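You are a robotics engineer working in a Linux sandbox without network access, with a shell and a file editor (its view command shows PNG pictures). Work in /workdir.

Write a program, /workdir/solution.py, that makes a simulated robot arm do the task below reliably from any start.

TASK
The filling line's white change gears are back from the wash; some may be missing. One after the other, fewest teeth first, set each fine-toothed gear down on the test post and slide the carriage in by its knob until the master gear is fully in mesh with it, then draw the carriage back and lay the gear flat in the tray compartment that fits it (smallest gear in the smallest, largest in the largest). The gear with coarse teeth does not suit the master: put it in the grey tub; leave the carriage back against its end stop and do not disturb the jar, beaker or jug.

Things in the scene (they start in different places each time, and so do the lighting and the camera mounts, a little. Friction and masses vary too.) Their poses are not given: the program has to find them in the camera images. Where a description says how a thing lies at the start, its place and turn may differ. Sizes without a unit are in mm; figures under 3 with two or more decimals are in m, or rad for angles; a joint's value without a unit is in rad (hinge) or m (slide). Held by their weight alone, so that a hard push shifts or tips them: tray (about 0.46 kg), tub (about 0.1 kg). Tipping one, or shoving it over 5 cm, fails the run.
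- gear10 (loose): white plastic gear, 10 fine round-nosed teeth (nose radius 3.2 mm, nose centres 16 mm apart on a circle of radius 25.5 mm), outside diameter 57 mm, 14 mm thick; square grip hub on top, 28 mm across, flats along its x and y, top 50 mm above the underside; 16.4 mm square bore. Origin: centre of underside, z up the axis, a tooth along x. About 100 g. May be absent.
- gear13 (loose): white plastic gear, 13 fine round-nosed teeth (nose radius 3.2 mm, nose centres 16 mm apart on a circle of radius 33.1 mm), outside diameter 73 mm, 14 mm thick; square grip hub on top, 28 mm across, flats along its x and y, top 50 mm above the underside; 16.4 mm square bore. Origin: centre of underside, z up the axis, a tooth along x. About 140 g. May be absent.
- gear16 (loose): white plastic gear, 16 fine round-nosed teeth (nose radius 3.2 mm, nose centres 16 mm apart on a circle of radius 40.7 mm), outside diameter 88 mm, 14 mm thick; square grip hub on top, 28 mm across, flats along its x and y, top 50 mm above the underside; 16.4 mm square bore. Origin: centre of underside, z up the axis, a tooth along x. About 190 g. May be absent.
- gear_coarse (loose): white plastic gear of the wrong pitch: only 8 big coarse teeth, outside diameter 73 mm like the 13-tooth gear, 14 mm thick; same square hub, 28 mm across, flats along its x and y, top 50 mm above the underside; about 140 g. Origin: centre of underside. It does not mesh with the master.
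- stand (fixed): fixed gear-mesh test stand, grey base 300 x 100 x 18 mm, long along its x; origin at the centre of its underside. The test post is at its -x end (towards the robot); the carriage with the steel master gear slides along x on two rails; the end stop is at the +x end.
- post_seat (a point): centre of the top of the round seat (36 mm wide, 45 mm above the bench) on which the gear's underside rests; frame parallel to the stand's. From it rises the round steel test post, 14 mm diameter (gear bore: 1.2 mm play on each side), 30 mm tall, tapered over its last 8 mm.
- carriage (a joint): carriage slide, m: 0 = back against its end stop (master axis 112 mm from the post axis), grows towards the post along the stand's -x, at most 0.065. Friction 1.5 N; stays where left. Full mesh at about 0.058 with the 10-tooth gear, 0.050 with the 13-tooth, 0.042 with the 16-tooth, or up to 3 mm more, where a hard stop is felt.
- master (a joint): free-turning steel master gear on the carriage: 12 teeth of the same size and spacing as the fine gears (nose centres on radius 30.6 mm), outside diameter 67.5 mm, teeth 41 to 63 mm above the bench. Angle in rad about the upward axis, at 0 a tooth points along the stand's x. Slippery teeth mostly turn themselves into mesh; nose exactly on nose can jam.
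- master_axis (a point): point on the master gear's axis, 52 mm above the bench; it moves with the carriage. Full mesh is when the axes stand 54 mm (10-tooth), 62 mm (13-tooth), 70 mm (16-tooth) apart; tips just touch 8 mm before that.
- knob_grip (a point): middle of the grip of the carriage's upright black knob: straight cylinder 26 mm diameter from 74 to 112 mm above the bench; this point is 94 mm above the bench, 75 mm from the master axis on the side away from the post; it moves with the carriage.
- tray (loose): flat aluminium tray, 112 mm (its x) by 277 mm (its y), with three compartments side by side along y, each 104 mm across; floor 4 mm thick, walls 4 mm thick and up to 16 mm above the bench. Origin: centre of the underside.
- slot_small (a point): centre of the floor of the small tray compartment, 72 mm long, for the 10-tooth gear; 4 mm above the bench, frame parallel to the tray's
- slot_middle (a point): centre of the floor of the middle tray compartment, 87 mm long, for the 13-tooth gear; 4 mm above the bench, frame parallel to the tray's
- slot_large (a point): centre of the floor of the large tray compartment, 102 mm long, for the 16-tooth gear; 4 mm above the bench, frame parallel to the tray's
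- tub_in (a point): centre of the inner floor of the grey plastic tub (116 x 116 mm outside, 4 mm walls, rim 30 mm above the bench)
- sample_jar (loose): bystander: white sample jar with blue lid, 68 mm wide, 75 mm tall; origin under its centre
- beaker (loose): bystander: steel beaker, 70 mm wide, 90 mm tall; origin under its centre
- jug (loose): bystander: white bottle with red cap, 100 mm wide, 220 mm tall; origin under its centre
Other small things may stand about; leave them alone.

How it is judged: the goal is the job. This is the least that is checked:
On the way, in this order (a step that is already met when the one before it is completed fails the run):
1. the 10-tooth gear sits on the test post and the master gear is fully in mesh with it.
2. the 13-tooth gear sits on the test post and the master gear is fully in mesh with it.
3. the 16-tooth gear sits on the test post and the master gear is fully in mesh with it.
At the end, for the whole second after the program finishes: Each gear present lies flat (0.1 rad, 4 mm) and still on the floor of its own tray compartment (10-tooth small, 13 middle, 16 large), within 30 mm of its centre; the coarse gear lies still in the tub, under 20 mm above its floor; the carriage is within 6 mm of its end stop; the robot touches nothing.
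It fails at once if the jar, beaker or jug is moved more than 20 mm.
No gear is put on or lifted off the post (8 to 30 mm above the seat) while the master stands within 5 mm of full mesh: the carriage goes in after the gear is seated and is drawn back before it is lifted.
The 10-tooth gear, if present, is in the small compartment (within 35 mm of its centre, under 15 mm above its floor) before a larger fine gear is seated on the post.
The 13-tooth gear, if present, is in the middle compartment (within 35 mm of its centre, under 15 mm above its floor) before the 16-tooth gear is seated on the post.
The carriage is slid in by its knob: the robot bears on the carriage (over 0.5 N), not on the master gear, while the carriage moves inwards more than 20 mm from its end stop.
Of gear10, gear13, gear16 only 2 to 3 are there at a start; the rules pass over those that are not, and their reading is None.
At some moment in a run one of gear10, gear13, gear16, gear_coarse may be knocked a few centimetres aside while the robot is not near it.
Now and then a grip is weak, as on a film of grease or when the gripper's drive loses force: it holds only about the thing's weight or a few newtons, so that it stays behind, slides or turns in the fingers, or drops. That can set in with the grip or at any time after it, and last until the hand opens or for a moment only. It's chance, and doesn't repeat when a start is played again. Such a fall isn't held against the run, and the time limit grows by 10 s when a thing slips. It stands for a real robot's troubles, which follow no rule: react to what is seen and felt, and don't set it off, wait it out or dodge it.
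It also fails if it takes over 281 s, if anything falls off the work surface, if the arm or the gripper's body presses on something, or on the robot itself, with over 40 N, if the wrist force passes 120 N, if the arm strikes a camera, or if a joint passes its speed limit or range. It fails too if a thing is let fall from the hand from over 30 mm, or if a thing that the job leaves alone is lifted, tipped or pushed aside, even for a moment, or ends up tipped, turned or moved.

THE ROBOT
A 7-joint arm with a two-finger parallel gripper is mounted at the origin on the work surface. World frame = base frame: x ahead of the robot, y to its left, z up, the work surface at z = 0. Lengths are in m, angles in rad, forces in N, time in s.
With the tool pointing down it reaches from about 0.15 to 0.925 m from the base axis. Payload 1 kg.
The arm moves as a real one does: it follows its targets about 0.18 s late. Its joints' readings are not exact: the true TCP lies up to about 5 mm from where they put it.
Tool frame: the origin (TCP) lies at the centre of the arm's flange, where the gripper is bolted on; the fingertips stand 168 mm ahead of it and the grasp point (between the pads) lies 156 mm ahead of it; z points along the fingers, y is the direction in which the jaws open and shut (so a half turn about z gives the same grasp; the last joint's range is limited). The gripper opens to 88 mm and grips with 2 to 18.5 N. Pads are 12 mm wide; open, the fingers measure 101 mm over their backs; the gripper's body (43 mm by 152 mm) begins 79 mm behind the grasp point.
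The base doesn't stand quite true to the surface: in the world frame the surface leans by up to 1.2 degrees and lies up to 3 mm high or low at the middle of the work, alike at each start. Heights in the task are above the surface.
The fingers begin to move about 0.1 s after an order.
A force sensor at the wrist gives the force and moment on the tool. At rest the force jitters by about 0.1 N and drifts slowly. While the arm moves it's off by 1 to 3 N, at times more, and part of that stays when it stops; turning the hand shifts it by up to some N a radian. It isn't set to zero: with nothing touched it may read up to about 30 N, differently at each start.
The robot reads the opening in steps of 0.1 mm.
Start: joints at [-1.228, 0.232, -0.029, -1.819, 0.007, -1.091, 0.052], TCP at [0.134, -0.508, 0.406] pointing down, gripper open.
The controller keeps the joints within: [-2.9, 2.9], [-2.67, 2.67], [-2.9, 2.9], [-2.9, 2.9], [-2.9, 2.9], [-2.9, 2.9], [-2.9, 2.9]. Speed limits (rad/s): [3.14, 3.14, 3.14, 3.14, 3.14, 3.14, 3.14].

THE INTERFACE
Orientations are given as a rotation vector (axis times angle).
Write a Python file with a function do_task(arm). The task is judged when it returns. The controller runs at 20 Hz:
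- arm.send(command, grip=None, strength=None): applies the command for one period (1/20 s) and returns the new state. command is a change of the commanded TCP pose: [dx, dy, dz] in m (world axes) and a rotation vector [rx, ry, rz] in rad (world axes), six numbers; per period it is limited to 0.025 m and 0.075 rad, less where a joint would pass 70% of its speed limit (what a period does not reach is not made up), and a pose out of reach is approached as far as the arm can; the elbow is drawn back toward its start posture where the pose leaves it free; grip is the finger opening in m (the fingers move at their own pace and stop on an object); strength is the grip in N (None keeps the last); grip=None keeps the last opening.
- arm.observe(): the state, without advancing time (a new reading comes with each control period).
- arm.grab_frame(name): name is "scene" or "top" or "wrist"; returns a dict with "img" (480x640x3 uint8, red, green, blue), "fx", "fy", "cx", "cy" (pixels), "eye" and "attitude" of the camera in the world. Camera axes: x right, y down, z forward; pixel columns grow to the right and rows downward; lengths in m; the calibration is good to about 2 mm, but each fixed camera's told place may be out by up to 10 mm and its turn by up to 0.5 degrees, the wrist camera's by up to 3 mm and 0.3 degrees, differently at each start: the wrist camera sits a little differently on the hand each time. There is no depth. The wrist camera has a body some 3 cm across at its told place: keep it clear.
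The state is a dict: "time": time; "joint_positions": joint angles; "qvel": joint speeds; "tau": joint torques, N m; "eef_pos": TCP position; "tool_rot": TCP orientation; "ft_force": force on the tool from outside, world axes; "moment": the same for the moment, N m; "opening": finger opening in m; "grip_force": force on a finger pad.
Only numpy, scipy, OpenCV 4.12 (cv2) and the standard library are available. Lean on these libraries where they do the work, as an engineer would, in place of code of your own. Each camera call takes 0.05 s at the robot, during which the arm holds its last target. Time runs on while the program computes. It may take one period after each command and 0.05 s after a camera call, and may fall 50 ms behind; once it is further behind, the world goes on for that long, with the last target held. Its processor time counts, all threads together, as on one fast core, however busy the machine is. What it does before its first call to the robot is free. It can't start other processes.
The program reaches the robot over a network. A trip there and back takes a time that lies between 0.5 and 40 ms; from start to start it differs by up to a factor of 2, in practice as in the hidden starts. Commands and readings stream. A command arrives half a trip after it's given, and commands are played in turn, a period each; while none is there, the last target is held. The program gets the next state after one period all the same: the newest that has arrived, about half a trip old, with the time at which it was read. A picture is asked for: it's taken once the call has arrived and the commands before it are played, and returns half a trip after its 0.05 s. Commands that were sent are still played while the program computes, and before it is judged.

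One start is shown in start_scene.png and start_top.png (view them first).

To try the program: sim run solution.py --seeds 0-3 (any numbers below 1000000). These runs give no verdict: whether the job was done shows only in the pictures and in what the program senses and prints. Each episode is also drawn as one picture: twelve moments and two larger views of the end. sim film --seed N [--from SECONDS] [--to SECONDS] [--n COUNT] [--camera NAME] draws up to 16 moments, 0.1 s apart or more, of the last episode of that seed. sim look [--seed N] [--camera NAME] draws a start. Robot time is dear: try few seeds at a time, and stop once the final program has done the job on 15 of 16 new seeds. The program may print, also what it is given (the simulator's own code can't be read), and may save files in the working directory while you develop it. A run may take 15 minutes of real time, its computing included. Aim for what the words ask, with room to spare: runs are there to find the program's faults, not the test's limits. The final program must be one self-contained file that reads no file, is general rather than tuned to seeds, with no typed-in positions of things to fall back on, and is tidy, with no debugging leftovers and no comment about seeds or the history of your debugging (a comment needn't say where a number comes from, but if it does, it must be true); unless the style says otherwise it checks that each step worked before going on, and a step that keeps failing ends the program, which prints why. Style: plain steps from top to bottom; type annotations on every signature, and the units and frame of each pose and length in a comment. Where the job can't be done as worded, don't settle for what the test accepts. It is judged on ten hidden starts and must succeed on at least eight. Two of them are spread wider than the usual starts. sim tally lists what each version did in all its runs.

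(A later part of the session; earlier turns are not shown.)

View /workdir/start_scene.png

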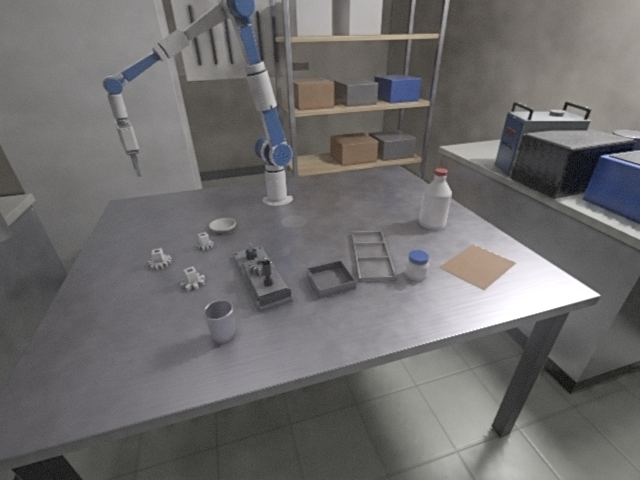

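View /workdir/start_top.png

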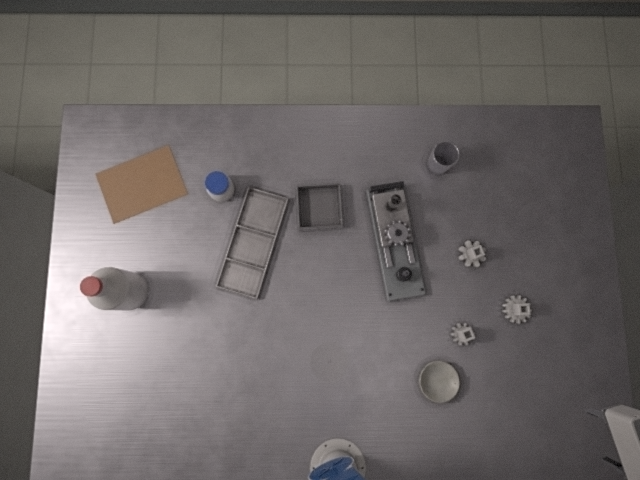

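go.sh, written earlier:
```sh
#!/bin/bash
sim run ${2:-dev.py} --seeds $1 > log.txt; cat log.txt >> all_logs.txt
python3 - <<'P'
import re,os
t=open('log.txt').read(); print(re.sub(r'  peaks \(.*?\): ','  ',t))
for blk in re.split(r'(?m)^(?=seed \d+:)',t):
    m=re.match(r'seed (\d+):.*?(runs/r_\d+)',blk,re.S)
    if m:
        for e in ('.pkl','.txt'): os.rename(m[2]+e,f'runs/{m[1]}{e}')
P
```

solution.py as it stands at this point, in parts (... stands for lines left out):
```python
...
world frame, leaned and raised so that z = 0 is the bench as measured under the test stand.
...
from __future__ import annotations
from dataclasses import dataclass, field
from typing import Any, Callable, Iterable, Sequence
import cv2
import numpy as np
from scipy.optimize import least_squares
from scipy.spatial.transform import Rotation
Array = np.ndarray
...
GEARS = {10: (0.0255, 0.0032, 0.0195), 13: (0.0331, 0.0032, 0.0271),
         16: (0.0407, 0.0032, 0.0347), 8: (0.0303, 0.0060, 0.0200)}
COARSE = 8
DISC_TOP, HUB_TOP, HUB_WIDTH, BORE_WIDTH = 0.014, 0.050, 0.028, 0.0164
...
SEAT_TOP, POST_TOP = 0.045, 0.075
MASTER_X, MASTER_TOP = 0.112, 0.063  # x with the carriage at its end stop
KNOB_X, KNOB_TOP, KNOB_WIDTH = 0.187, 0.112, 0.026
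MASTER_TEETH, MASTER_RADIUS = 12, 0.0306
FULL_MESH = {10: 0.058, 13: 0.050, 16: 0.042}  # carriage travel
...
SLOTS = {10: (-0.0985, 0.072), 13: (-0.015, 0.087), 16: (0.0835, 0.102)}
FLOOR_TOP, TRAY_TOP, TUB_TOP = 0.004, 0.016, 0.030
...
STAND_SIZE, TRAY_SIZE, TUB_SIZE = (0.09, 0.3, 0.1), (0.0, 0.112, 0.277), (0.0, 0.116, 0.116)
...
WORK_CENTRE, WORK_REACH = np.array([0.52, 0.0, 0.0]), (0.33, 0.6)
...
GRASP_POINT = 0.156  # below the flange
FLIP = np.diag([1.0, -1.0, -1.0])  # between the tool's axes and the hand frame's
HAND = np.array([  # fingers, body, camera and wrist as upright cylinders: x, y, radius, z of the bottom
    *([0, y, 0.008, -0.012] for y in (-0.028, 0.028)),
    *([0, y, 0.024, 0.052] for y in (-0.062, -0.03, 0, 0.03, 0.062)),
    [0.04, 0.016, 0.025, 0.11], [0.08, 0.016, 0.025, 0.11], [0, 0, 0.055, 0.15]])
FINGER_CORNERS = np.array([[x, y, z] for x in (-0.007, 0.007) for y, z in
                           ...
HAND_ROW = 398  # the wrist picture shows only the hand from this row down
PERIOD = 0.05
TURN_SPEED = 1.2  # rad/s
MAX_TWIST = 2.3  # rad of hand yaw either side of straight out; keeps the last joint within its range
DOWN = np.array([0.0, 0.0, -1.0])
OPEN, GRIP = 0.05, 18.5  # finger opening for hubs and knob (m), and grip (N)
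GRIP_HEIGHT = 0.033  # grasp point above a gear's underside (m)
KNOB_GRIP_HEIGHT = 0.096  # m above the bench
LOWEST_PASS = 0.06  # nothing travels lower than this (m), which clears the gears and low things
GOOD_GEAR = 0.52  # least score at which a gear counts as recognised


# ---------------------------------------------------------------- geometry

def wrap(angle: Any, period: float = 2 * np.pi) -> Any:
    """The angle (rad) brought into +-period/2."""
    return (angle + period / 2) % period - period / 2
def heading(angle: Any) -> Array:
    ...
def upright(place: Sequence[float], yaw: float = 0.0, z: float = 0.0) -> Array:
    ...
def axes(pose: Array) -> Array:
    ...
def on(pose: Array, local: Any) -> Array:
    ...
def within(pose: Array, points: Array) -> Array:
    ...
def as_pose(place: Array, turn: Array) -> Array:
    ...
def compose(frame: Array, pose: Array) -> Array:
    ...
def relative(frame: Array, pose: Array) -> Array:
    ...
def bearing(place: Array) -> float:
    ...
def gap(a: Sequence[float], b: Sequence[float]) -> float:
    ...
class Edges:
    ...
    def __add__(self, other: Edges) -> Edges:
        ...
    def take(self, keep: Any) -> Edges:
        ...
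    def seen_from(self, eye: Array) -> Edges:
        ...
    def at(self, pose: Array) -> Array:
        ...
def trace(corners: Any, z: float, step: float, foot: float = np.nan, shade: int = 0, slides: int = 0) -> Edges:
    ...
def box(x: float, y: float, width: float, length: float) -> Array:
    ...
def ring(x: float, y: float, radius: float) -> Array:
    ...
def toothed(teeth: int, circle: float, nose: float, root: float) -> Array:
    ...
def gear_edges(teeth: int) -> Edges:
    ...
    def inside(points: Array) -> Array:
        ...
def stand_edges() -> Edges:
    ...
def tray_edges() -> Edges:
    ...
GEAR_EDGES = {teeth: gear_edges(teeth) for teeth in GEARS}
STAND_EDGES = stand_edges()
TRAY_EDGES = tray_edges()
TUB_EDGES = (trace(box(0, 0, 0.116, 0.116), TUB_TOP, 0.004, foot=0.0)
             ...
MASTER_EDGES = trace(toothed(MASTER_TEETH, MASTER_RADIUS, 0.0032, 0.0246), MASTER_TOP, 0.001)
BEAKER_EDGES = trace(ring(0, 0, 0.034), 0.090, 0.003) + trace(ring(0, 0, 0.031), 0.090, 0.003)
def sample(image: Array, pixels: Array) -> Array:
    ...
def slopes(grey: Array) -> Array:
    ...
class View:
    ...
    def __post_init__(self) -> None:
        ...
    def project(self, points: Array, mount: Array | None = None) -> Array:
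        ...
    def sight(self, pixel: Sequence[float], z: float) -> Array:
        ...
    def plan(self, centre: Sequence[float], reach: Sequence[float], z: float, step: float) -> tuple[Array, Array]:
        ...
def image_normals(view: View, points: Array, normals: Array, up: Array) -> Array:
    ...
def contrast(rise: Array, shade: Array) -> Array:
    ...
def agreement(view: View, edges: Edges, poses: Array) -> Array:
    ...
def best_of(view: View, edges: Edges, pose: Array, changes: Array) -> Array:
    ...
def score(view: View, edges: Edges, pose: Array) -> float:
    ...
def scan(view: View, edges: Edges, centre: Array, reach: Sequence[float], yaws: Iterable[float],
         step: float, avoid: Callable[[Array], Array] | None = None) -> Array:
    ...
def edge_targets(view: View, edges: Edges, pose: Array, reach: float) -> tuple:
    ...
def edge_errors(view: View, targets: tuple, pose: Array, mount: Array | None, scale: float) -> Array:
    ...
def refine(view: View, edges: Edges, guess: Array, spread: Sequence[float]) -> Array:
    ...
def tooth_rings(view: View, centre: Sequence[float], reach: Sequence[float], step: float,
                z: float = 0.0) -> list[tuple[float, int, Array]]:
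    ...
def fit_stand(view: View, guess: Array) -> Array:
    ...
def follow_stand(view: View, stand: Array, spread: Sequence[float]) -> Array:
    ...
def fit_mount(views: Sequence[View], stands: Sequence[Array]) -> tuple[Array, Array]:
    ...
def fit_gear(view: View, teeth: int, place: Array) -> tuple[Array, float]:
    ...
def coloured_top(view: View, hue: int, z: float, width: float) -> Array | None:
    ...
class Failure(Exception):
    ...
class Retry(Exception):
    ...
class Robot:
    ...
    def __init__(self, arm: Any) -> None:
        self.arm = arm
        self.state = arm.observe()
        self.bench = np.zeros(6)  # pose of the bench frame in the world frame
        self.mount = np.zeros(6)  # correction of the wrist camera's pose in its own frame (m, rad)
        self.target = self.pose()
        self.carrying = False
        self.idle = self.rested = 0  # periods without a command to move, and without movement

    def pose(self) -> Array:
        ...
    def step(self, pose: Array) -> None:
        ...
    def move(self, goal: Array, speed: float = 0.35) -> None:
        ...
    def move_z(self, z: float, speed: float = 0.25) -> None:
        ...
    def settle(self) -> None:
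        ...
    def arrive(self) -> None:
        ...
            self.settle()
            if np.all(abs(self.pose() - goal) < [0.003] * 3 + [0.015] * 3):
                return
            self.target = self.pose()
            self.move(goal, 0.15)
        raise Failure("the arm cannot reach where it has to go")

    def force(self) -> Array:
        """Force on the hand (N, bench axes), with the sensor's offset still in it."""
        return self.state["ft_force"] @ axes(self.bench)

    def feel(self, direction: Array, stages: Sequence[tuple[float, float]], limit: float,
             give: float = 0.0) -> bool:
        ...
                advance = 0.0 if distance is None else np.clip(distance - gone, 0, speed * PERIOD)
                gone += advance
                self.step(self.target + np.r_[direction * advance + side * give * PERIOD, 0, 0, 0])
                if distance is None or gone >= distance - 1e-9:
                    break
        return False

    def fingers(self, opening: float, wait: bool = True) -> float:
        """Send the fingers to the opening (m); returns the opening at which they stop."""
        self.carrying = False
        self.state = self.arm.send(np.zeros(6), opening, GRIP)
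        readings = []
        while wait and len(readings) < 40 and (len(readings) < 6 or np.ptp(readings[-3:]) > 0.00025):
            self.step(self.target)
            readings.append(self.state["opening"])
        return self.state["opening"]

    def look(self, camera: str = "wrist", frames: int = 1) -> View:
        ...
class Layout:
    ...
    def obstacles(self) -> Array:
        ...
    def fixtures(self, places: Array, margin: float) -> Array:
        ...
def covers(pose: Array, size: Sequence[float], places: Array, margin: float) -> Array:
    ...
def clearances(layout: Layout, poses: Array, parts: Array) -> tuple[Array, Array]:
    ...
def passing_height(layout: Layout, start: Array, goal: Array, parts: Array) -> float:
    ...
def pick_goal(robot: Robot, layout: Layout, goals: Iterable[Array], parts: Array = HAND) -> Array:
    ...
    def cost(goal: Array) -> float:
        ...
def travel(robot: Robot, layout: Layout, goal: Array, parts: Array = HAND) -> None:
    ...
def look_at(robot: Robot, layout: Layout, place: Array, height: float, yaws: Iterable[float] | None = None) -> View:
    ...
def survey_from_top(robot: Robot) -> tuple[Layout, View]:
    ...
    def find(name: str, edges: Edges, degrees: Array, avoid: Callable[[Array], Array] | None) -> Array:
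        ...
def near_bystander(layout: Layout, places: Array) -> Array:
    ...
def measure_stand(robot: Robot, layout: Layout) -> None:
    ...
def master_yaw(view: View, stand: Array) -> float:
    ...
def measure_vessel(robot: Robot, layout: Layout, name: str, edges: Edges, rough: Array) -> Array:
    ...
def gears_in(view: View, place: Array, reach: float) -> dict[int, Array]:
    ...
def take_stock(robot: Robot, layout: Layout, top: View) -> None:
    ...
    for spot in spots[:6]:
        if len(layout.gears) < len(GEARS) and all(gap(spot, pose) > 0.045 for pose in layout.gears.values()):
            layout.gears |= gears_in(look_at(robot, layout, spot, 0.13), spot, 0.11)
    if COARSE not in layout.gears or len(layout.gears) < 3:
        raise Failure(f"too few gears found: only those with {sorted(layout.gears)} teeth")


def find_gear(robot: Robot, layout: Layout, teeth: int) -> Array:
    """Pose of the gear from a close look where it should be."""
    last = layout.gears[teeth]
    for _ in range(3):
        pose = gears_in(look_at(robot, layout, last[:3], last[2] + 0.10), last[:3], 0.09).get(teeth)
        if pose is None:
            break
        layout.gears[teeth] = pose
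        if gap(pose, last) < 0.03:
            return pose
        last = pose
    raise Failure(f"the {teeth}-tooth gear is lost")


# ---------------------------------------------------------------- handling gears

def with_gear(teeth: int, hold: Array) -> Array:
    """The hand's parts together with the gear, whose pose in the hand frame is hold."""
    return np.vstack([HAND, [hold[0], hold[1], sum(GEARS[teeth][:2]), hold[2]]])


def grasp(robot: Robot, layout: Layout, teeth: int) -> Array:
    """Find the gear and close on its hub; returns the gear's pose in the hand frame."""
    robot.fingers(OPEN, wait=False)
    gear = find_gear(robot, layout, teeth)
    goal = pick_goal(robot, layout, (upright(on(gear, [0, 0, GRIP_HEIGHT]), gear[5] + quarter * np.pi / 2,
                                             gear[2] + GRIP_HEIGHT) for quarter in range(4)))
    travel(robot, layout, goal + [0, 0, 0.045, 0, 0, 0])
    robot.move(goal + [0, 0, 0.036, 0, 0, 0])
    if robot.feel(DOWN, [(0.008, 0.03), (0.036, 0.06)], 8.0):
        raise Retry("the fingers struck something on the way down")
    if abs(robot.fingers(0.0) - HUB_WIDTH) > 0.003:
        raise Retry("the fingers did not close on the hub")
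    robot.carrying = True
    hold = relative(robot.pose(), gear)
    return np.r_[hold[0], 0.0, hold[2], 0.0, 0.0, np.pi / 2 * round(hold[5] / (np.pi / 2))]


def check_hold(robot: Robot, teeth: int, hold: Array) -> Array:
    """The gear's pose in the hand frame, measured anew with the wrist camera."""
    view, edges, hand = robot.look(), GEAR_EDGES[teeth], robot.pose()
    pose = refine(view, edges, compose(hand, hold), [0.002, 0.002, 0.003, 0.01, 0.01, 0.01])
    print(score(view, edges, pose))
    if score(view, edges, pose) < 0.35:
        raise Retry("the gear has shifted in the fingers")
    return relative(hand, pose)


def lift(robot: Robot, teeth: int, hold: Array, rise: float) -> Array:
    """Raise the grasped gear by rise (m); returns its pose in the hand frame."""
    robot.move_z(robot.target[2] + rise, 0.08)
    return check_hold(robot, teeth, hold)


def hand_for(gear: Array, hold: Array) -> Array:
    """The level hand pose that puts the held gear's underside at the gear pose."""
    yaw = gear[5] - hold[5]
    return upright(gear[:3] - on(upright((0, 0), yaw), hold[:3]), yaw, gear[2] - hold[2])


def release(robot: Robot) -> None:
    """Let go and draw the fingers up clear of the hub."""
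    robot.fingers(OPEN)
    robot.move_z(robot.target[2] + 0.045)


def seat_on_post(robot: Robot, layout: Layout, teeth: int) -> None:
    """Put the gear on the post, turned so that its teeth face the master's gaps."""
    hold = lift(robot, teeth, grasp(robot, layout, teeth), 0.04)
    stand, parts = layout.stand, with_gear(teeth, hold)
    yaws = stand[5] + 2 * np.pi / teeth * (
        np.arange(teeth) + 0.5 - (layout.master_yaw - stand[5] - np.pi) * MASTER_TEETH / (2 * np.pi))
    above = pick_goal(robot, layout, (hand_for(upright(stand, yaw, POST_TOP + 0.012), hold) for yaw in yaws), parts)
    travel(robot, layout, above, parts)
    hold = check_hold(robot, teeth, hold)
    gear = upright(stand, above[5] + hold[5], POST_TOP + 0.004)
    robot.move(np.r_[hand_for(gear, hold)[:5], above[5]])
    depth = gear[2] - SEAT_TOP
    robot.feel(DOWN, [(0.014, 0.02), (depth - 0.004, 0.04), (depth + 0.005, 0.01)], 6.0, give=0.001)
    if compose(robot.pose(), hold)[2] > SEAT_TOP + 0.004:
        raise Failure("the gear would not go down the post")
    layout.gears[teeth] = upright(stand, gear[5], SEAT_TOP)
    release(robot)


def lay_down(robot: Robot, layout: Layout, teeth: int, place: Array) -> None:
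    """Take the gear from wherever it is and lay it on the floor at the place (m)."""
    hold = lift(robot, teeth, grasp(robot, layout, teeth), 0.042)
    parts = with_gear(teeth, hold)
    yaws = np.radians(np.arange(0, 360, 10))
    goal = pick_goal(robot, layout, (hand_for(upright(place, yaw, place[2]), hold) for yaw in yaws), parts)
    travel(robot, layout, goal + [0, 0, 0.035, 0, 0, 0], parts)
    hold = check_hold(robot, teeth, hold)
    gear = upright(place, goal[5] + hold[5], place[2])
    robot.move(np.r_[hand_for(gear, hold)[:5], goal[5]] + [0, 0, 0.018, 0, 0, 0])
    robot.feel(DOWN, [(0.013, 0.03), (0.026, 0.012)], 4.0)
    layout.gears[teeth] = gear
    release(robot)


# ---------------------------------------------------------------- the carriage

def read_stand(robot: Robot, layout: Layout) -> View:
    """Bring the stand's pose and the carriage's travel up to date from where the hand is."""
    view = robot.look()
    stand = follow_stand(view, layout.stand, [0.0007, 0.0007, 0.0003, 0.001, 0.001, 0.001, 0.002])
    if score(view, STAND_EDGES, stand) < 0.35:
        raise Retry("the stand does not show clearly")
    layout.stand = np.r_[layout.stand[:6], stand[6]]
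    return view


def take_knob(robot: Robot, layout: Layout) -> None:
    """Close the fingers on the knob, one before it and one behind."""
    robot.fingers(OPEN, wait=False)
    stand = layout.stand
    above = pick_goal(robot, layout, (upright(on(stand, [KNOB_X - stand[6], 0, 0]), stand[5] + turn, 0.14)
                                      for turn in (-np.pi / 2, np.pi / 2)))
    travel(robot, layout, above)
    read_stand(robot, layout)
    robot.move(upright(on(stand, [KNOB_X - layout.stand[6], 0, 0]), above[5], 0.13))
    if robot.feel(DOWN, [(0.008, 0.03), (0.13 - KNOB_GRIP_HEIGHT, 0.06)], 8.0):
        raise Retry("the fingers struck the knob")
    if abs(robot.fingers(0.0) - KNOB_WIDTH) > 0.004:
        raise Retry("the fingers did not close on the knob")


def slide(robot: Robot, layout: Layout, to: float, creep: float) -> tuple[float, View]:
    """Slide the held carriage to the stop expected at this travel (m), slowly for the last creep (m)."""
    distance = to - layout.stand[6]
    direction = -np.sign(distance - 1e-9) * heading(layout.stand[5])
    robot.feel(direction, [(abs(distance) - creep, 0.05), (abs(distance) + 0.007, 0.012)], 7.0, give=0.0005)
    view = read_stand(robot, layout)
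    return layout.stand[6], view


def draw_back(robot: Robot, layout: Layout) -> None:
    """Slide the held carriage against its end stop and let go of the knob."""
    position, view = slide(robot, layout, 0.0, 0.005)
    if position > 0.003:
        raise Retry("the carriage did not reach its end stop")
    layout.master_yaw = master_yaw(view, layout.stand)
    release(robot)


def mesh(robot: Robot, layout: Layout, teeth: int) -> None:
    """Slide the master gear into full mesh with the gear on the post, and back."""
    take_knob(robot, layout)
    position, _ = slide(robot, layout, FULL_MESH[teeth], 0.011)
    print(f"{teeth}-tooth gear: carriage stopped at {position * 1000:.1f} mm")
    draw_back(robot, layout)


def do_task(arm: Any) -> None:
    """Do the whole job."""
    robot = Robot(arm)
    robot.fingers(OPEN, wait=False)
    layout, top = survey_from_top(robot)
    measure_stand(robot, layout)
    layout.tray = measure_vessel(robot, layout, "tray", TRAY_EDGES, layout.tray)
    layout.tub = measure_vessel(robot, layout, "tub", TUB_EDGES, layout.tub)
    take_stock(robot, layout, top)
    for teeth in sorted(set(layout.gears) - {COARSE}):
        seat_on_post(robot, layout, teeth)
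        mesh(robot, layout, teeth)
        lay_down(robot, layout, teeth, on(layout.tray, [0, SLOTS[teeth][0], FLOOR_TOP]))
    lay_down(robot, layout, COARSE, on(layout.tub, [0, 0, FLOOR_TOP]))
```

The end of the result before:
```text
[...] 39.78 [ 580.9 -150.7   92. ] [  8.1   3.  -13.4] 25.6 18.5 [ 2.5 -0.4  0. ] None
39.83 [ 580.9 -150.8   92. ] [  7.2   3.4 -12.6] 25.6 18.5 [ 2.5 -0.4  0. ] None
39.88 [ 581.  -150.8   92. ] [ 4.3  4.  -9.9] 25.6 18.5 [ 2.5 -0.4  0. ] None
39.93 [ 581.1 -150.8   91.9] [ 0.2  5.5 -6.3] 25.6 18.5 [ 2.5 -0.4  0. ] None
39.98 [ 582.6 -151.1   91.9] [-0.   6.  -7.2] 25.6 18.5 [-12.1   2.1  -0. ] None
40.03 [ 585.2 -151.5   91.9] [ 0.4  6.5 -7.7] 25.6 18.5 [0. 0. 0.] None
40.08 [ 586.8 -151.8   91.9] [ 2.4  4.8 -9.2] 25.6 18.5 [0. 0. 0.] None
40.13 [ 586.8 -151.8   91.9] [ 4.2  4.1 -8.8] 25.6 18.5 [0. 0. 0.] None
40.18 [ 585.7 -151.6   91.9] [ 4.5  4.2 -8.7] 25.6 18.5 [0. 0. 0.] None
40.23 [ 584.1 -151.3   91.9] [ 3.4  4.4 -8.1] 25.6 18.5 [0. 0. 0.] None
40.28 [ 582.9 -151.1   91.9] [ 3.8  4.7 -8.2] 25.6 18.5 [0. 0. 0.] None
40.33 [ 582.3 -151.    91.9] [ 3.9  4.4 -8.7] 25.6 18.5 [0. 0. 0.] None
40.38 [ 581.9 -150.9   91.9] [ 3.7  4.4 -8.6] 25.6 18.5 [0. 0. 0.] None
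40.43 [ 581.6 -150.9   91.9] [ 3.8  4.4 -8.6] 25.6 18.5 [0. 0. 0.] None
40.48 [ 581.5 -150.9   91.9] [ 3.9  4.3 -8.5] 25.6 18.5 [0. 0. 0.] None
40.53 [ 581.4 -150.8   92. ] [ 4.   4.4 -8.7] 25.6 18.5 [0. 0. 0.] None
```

```bash
cd /workdir; python3 - <<'E'
s=open('solution.py').read()
a=s.index('    def force(self)'); b=s.index('    def fingers(self')
s=s[:a]+'''    def tare(self) -> None:
        """Stand still in free air and take the force sensor's reading as zero."""
        self.settle()
        self.no_load = self.state["ft_force"]

    def feel(self, direction: Array, stages: Sequence[tuple[float, float]], limit: float) -> bool:
        """Move along the unit direction until the limit (N) pushes back; True if it did.

        Each stage is (distance from the start in m, speed in m/s).
        """
        start, way = self.target, [0.0]
        for distance, speed in stages:
            if distance > way[-1]:
                way += list(np.linspace(way[-1], distance, int((distance - way[-1]) / (speed * PERIOD)) + 2)[1:])
        for gone in way[1:] + way[-1:] * 5:
            self.step(start + np.r_[direction * gone, 0, 0, 0])
            if (self.no_load - self.state["ft_force"]) @ axes(self.bench) @ direction > limit:
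                lead = (self.target - self.pose())[:3] @ direction
                self.step(self.target - np.r_[direction * lead, 0, 0, 0])
                return True
        return False

'''+s[b:]
s=s.replace('''        self.idle = self.rested''','''        self.no_load = self.state["ft_force"]
        self.idle = self.rested''')
a=s.index('def find_gear(')
s=s[:a]+'''def find_gear(robot: Robot, layout: Layout, teeth: int) -> Array:
    """Pose of the gear from a close look where it should be."""
    last = layout.gears[teeth]
    for _ in range(3):
        pose = gears_in(look_at(robot, layout, last[:3], last[2] + 0.10), last[:3], 0.09).get(teeth)
        if pose is None:
            break
        layout.gears[teeth] = pose
        if gap(pose, last) < 0.03:
            return pose
        last = pose
    raise Failure(f"the {teeth}-tooth gear is lost")


# ---------------------------------------------------------------- handling gears

def with_gear(teeth: int, hold: Array) -> Array:
    """The hand's parts together with the gear, whose pose in the hand frame is hold."""
    return np.vstack([HAND, [hold[0], hold[1], sum(GEARS[teeth][:2]), hold[2]]])


def hand_for(gear: Array, hold: Array) -> Array:
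    """The level hand pose that puts the held gear's underside at the gear pose."""
    yaw = gear[5] - hold[5]
    return upright(gear[:3] - on(upright((0, 0), yaw), hold[:3]), yaw, gear[2] - hold[2])


def grasp(robot: Robot, layout: Layout, teeth: int, gear: Array) -> Array:
    """Close on the hub of the gear at this pose; returns the gear's pose in the hand frame."""
    goal = pick_goal(robot, layout, (upright(on(gear, [0, 0, GRIP_HEIGHT]), gear[5] + quarter * np.pi / 2,
                                             gear[2] + GRIP_HEIGHT) for quarter in range(4)))
    travel(robot, layout, goal + [0, 0, 0.038, 0, 0, 0])
    robot.tare()
    if robot.feel(DOWN, [(0.038, 0.045)], 7.0):
        raise Retry("the fingers struck something on the way down")
    if abs(robot.fingers(0.0) - HUB_WIDTH) > 0.003:
        raise Retry("the fingers did not close on the hub")
    robot.carrying = True
    hold = relative(robot.pose(), gear)
    return np.r_[hold[0], 0.0, hold[2], 0.0, 0.0, np.pi / 2 * round(hold[5] / (np.pi / 2))]


def check_hold(robot: Robot, teeth: int, hold: Array) -> Array:
    """The gear's pose in the hand frame, measured anew; it may have slid or swung between the pads."""
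    view, edges, hand = robot.look(), GEAR_EDGES[teeth], robot.pose()
    spread = [0.002, 0.002, 0.002, 0.01, 0.01, 0.01]
    pose = compose(hand, hold)
    slides = np.outer(np.arange(-0.03, 0.006, 0.001), [0, 0, 1, 0, 0, 0])
    trials = [refine(view, edges, start, spread) for start in (pose, best_of(view, edges, pose, slides))]
    fits = [score(view, edges, trials[0]) + 0.03, score(view, edges, trials[1])]
    print(round(robot.state["time"], 1), fits)
    if max(fits) < 0.38:
        raise Retry("the gear has shifted in the fingers")
    return relative(hand, trials[np.argmax(fits)])


def pick_up(robot: Robot, layout: Layout, teeth: int) -> Array:
    """Lift the gear from wherever it is; returns its pose in the hand frame."""
    robot.fingers(OPEN, wait=False)
    gripped = grasp(robot, layout, teeth, find_gear(robot, layout, teeth))
    robot.move_z(robot.target[2] + 0.042, 0.08)
    return check_hold(robot, teeth, gripped)


def carry(robot: Robot, layout: Layout, teeth: int, hold: Array, gears: Iterable[Array]) -> tuple[Array, Array]:
    """Bring the held gear to the handiest of these poses; returns that pose and the gear's in the hand frame."""
    parts, gears = with_gear(teeth, hold), list(gears)
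    goal = pick_goal(robot, layout, (hand_for(gear, hold) for gear in gears), parts)
    try:
        travel(robot, layout, goal, parts)
        hold = check_hold(robot, teeth, hold)
    finally:
        layout.gears[teeth] = upright(robot.pose())
    gear = upright(gears[0], goal[5] + hold[5], gears[0][2])
    robot.move(np.r_[hand_for(gear, hold)[:5], goal[5]])
    robot.tare()
    return gear, hold


def release(robot: Robot) -> None:
    """Let go and draw the fingers up clear of the hub or knob."""
    robot.fingers(OPEN)
    robot.move_z(robot.target[2] + 0.045)


def confirm(robot: Robot, layout: Layout, teeth: int, gear: Array, tolerance: float) -> None:
    """Check from where the hand is that the gear lies flat, within the tolerance (m) of this pose."""
    layout.gears[teeth] = gear
    view, edges = robot.look(), GEAR_EDGES[teeth]
    pose = refine(view, edges, gear, [0.003, 0.003, 0.003, 0.03, 0.03, 0.05])
    print(round(robot.state["time"], 1), "confirm", pose - gear, score(view, edges, pose))
    if score(view, edges, pose) < 0.4 or not lies_at(pose, gear, tolerance):
        if not lies_at(find_gear(robot, layout, teeth), gear, tolerance):
            raise Retry("the gear does not lie where it was put")


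def lies_at(gear: Array, place: Array, tolerance: float) -> bool:
    """Whether the gear lies flat at the place's height and within the tolerance (m) of it."""
    return gap(gear, place) < tolerance and abs(gear[2] - place[2]) < 0.004 and np.hypot(*gear[3:5]) < 0.07


def seat_on_post(robot: Robot, layout: Layout, teeth: int) -> None:
    """Put the gear on the post, turned so that its teeth face the master's gaps."""
    hold = pick_up(robot, layout, teeth)
    stand = layout.stand
    master_phase = (layout.master_yaw - stand[5] - np.pi) * MASTER_TEETH / (2 * np.pi)  # in teeth
    yaws = stand[5] + 2 * np.pi / teeth * (np.arange(teeth) + 0.5 - master_phase)
    gear, hold = carry(robot, layout, teeth, hold, (upright(stand, yaw, POST_TOP + 0.012) for yaw in yaws))
    depth = gear[2] - SEAT_TOP
    layout.gears[teeth] = seated = upright(stand, gear[5], SEAT_TOP)
    robot.feel(DOWN, [(0.008, 0.04), (0.02, 0.025), (depth - 0.003, 0.045), (depth + 0.005, 0.012)], 7.0)
    if compose(robot.pose(), hold)[2] > SEAT_TOP + 0.004:
        raise Failure("the gear would not go down the post")
    release(robot)
    confirm(robot, layout, teeth, seated, 0.004)


def lay_down(robot: Robot, layout: Layout, teeth: int, place: Array) -> None:
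    """Take the gear from wherever it is and lay it on the floor at the place (m)."""
    hold = pick_up(robot, layout, teeth)
    above = place[2] + (0.038 if teeth == COARSE else 0.025)
    gear, hold = carry(robot, layout, teeth, hold, (upright(place, y, above) for y in np.radians(np.arange(0, 360, 10))))
    depth = above - place[2]
    robot.feel(DOWN, [(depth - 0.005, 0.04), (depth + 0.008, 0.015)], 4.0)
    release(robot)
    confirm(robot, layout, teeth, upright(place, gear[5], place[2]), 0.02)


# ---------------------------------------------------------------- the carriage

def read_stand(robot: Robot, layout: Layout) -> View:
    """Bring the carriage's travel up to date with a wrist picture from where the hand is."""
    view = robot.look()
    stand = follow_stand(view, layout.stand, [0.0007, 0.0007, 0.0003, 0.001, 0.001, 0.001, 0.002])
    if score(view, STAND_EDGES, stand) < 0.35:
        raise Retry("the stand does not show clearly")
    layout.stand = np.r_[layout.stand[:6], stand[6]]
    return view


def take_knob(robot: Robot, layout: Layout) -> None:
    """Close the fingers on the knob, one before it and one behind, unless they hold it already."""
    if abs(robot.state["opening"] - KNOB_WIDTH) < 0.004:
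        return
    stand = layout.stand
    above = pick_goal(robot, layout, (upright(on(stand, [KNOB_X - stand[6], 0, 0]), stand[5] + turn, 0.14)
                                      for turn in (-np.pi / 2, np.pi / 2)))
    travel(robot, layout, above)
    read_stand(robot, layout)
    robot.tare()
    robot.move(upright(on(stand, [KNOB_X - layout.stand[6], 0, 0]), above[5], 0.132))
    if robot.feel(DOWN, [(0.132 - KNOB_GRIP_HEIGHT, 0.05)], 7.0):
        raise Retry("the fingers struck the knob")
    if abs(robot.fingers(0.0) - KNOB_WIDTH) > 0.004:
        raise Retry("the fingers did not close on the knob")


def slide(robot: Robot, layout: Layout, inwards: bool, distance: float, creep: float) -> tuple[bool, View]:
    """Slide the held carriage to a stop expected after the distance (m), slowly for the last creep (m).

    Returns whether a stop was felt, and a picture from there.
    """
    direction = heading(layout.stand[5]) * (-1 if inwards else 1)
    stopped = robot.feel(direction, [(distance - creep, 0.05), (distance + 0.009, 0.012)], 7.0)
    return stopped, read_stand(robot, layout)


def draw_back(robot: Robot, layout: Layout) -> None:
    """Slide the carriage against its end stop and let go of the knob."""
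    take_knob(robot, layout)
    slide(robot, layout, False, layout.stand[6], 0.003)
    release(robot)
    view = read_stand(robot, layout)
    if layout.stand[6] > 0.003:
        raise Retry("the carriage did not reach its end stop")
    layout.master_yaw = master_yaw(view, layout.stand)


def mesh(robot: Robot, layout: Layout, teeth: int) -> None:
    """Slide the master gear into full mesh with the gear on the post."""
    take_knob(robot, layout)
    stopped, _ = slide(robot, layout, True, FULL_MESH[teeth] - layout.stand[6], 0.010)
    print(f"{teeth}-tooth gear: carriage stopped at {layout.stand[6] * 1000:.1f} mm")
    if not stopped or layout.stand[6] < FULL_MESH[teeth] - 0.0015:
        raise Retry("the master did not go fully into mesh")


# ---------------------------------------------------------------- the job

def persist(what: str, step: Callable[..., None], robot: Robot, *arguments: Any) -> None:
    """Carry out the step, letting go and starting it again when it does not work."""
    for _ in range(TRIES):
        try:
            return step(robot, *arguments)
        except Retry as trouble:
            print(f"{robot.state['time']:.0f} s, {what}: {trouble}")
            release(robot)
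    raise Failure(f"{what} did not work in {TRIES} tries")


def do_task(arm: Any) -> None:
    """Do the whole job."""
    robot = Robot(arm)
    robot.fingers(OPEN, wait=False)
    layout, top = survey_from_top(robot)
    measure_stand(robot, layout)
    layout.tray = measure_vessel(robot, layout, "tray", TRAY_EDGES, layout.tray)
    layout.tub = measure_vessel(robot, layout, "tub", TUB_EDGES, layout.tub)
    take_stock(robot, layout, top)
    for teeth in sorted(set(layout.gears) - {COARSE}):
        persist("seating", seat_on_post, robot, layout, teeth)
        persist("meshing", mesh, robot, layout, teeth)
        persist("drawing back", draw_back, robot, layout)
        persist("laying", lay_down, robot, layout, teeth, on(layout.tray, [0, SLOTS[teeth][0], FLOOR_TOP]))
    persist("binning", lay_down, robot, layout, COARSE, on(layout.tub, [0, 0, FLOOR_TOP]))
'''
s=s.replace("GOOD_GEAR = 0.52","TRIES = 4\nGOOD_GEAR = 0.52")
open('solution.py','w').write(s)
E
time ./go.sh 0-3
```

```text
seed 0: ran (144.22 s, 3.8 s of it while the program computed)
  {'wrist_N': 15.45, 'joint_speed': 0.4}
  printed:
    25.7 [0.5253565180211425, 0.49603975739113315]
    28.1 [0.5890026943490908, 0.5612026112465344]
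    32.1 confirm [ 0.0003 -0.     -0.001  -0.0016  0.0103 -0.0002] 0.6431122587829521
    10-tooth gear: carriage stopped at 59.7 mm
    48.5 [0.5954196518842768, 0.5630007525921671]
    52.0 [0.6412936962353863, 0.6111970230882859]
    55.0 confirm [ 0.0004  0.0003 -0.0034 -0.0093  0.0137 -0.005 ] 0.6694999735331273
    62.7 [0.5589527988155468, 0.5289527988197633]
    64.4 [0.5846729781835489, 0.554672978183318]
    67.9 confirm [ 0.0005 -0.0003 -0.0001 -0.0132 -0.001   0.0003] 0.6328740941434051
    13-tooth gear: carriage stopped at 53.0 mm
    84.2 [0.6248757603030234, 0.5948757603023016]
    87.5 [0.7359972321524869, 0.7061519959926906]
    90.4 confirm [ 0.0002  0.0004 -0.0025 -0.01    0.0051  0.0007] 0.722989068182486
    98.4 [0.6566840568631567, 0.6269230002327195]
    100.5 [0.6507983026772883, 0.6207983026785454]
    103.9 confirm [-0.      0.0001 -0.0004 -0.0006  0.0074 -0.0011] 0.7187229436313709
    16-tooth gear: carriage stopped at 45.1 mm
    119.8 [0.6219520922425787, 0.5918340065917371]
    122.9 [0.7061371506610762, 0.6762815366620817]
    125.9 confirm [ 0.0006  0.0004 -0.0032 -0.0108  0.0096 -0.0029] 0.7342926652608206
    133.7 [0.5846710905160872, 0.554671090530488]
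    137.3 [0.6814836327376699, 0.6514836327387942]
    141.4 confirm [-0.001  -0.0012 -0.0033  0.019  -0.0232  0.006 ] 0.34893517033576515
    runs/r_1799220525972022167
seed 1: ran (105.55 s, 3.82 s of it while the program computed)
  {'wrist_N': 19.63, 'joint_speed': 0.4}
  printed:
    25.0 [0.629157573801696, 0.601298195757516]
    27.0 [0.6268475877513227, 0.5972713154398893]
    30.9 confirm [ 0.0013  0.      0.0026  0.0027 -0.0072  0.0005] 0.6272041879814965
    10-tooth gear: carriage stopped at 61.2 mm
    46.7 [0.724489667478349, 0.6960515207162542]
    49.6 [0.6135809541559327, 0.5835809541492988]
    52.3 confirm [ 0.0004  0.0002  0.      0.0001 -0.0028 -0.0005] 0.6819859688002945
    62.2 [0.6208473728106985, 0.5908473728069301]
    64.7 [0.6646845571554433, 0.6350250849035792]
    67.9 confirm [ 0.0009 -0.0002  0.0022  0.0051 -0.0042 -0.0008] 0.6212666379189978
    13-tooth gear: carriage stopped at 54.2 mm
    84.2 [0.7482849723559211, 0.7182665761531162]
    86.9 [0.7139978196430602, 0.6839978196369961]
    90.7 confirm [-0.0005  0.0001  0.0011 -0.0011 -0.0054 -0.0091] 0.7244577664636827
    98.2 [0.6451037267223186, 0.6151037267038593]
    100.6 [0.6745945337052663, 0.6445945337045287]
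    104.1 confirm [ 0.0008  0.0001  0.0027  0.0015 -0.0059 -0.0009] 0.7156224240003934
    runs/r_1799220473779009261
seed 2: ran (140.84 s, 3.98 s of it while the program computed)
  {'wrist_N': 14.97, 'joint_speed': 0.42}
  printed:
    25.9 [0.5853144462850863, 0.5553144462828906]
    28.3 [0.6324752002055288, 0.6019419575906257]
    31.8 confirm [ 0.0002 -0.0002 -0.0015  0.0072  0.0027 -0.0033] 0.6361067332142107
    10-tooth gear: carriage stopped at 60.7 mm
    47.8 [0.6319657131752155, 0.6019657131742132]
    50.7 [0.661686055954971, 0.63211501211919]
    54.1 confirm [ 0.001   0.0005 -0.0011  0.002   0.0013 -0.0006] 0.6745059903026883
    61.6 [0.5362859216906894, 0.5062859216852871]
    63.8 [0.5810272822636225, 0.5510272822633497]
    67.8 confirm [ 0.     -0.0004 -0.0008  0.0006  0.003  -0.0087] 0.5884307764978869
    13-tooth gear: carriage stopped at 54.1 mm
    84.3 [0.6250450808354283, 0.5950450808233839]
    87.0 [0.6990834524547346, 0.6700700486506953]
    89.8 confirm [ 0.0006  0.0006 -0.0002 -0.0011  0.0018  0.0019] 0.7175410566255933
    97.6 [0.666232696798791, 0.6362326967945348]
    99.8 [0.6305283338299121, 0.6005283338303024]
    103.2 confirm [-0.0001 -0.0003 -0.001  -0.001   0.004  -0.0027] 0.6691495306860488
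    16-tooth gear: carriage stopped at 46.6 mm
    119.1 [0.6404469205227827, 0.6104469205242743]
    121.6 [0.7205800174254219, 0.6904058349641361]
    124.4 confirm [ 0.0004  0.0003  0.0002 -0.0054  0.002   0.0011] 0.7574264606199825
    132.9 [0.5914849402455926, 0.5614849402407673]
    135.7 [0.669204372676952, 0.6410087758339891]
    139.3 confirm [ 0.0008  0.0003  0.0014  0.0004  0.0019 -0.0017] 0.6936250764808303
    runs/r_1799220521435012643
seed 3: ran (98.72 s, 3.44 s of it while the program computed)
  {'wrist_N': 17.7, 'joint_speed': 0.4}
  printed:
    24 s, seating: the gear slipped out of the fingers
    30.2 [0.6346977916969528, 0.6046977917207524]
    32.2 [0.6983593742319221, 0.6683593742384785]
    36.3 confirm [-0.0004 -0.0004 -0.0012 -0.0061  0.0057  0.0063] 0.7132006507005959
    10-tooth gear: carriage stopped at 60.2 mm
    52.4 [0.6495497544151184, 0.6203356349569591]
    55.2 [0.6873727079610132, 0.6572912551519535]
    59.0 confirm [-0.0004  0.0005 -0.0038 -0.0115  0.0014 -0.0014] 0.723573165906341
    67.3 [0.6632025421303, 0.6327280471589815]
    69.5 [0.6374219987399686, 0.6074219987322064]
    72.9 confirm [-0.0002 -0.0002 -0.001  -0.0057  0.0056  0.0007] 0.701883036063197
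    16-tooth gear: carriage stopped at 45.7 mm
    88.7 [0.6496513110505129, 0.6203121235688541]
    91.3 [0.6795508460397065, 0.6498240086505873]
    94.3 confirm [ 0.0005  0.0002 -0.003  -0.0135  0.0028 -0.0001] 0.7181772789451956
     line 991, in do_task
        persist("binning", lay_down, robot, layout, COARSE, on(layout.tub, [0, 0, FLOOR_TOP]))
        ~~~~~~~^^^^^^^^^^^^^^^^^^^^^^^^^^^^^^^^^^^^^^^^^^^^^^^^^^^^^^^^^^^^^^^^^^^^^^^^^^^^^^^
      File "/workdir/solution.py", line 970, in persist
        return step(robot, *arguments)
      File "/workdir/dev.py", line 13, in g
        try: r=f(*a,**k)
               ~^^^^^^^^
      File "/workdir/solution.py", line 896, in lay_down
        hold = pick_up(robot, layout, teeth)
      File "/workdir/solution.py", line 836, in pick_up
        gripped = grasp(robot, layout, teeth, find_gear(robot, layout, teeth))
                                              ~~~~~~~~~^^^^^^^^^^^^^^^^^^^^^^
      File "/workdir/dev.py", line 13, in g
        try: r=f(*a,**k)
               ~^^^^^^^^
      File "/workdir/solution.py", line 788, in find_gear
        raise Failure(f"the {teeth}-tooth gear is lost")
    solution.Failure: the 8-tooth gear is lost
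    
    runs/r_1799220465689992010
seed 0 drawn, picture: /workdir/pics/film_33_0.png
seed 1 drawn, picture: /workdir/pics/film_33_1.png
seed 2 drawn, picture: /workdir/pics/film_33_2.png
seed 3 drawn, picture: /workdir/pics/film_33_3.png
4 run


real	3m47.606s
user	0m0.053s
sys	0m0.023s
```

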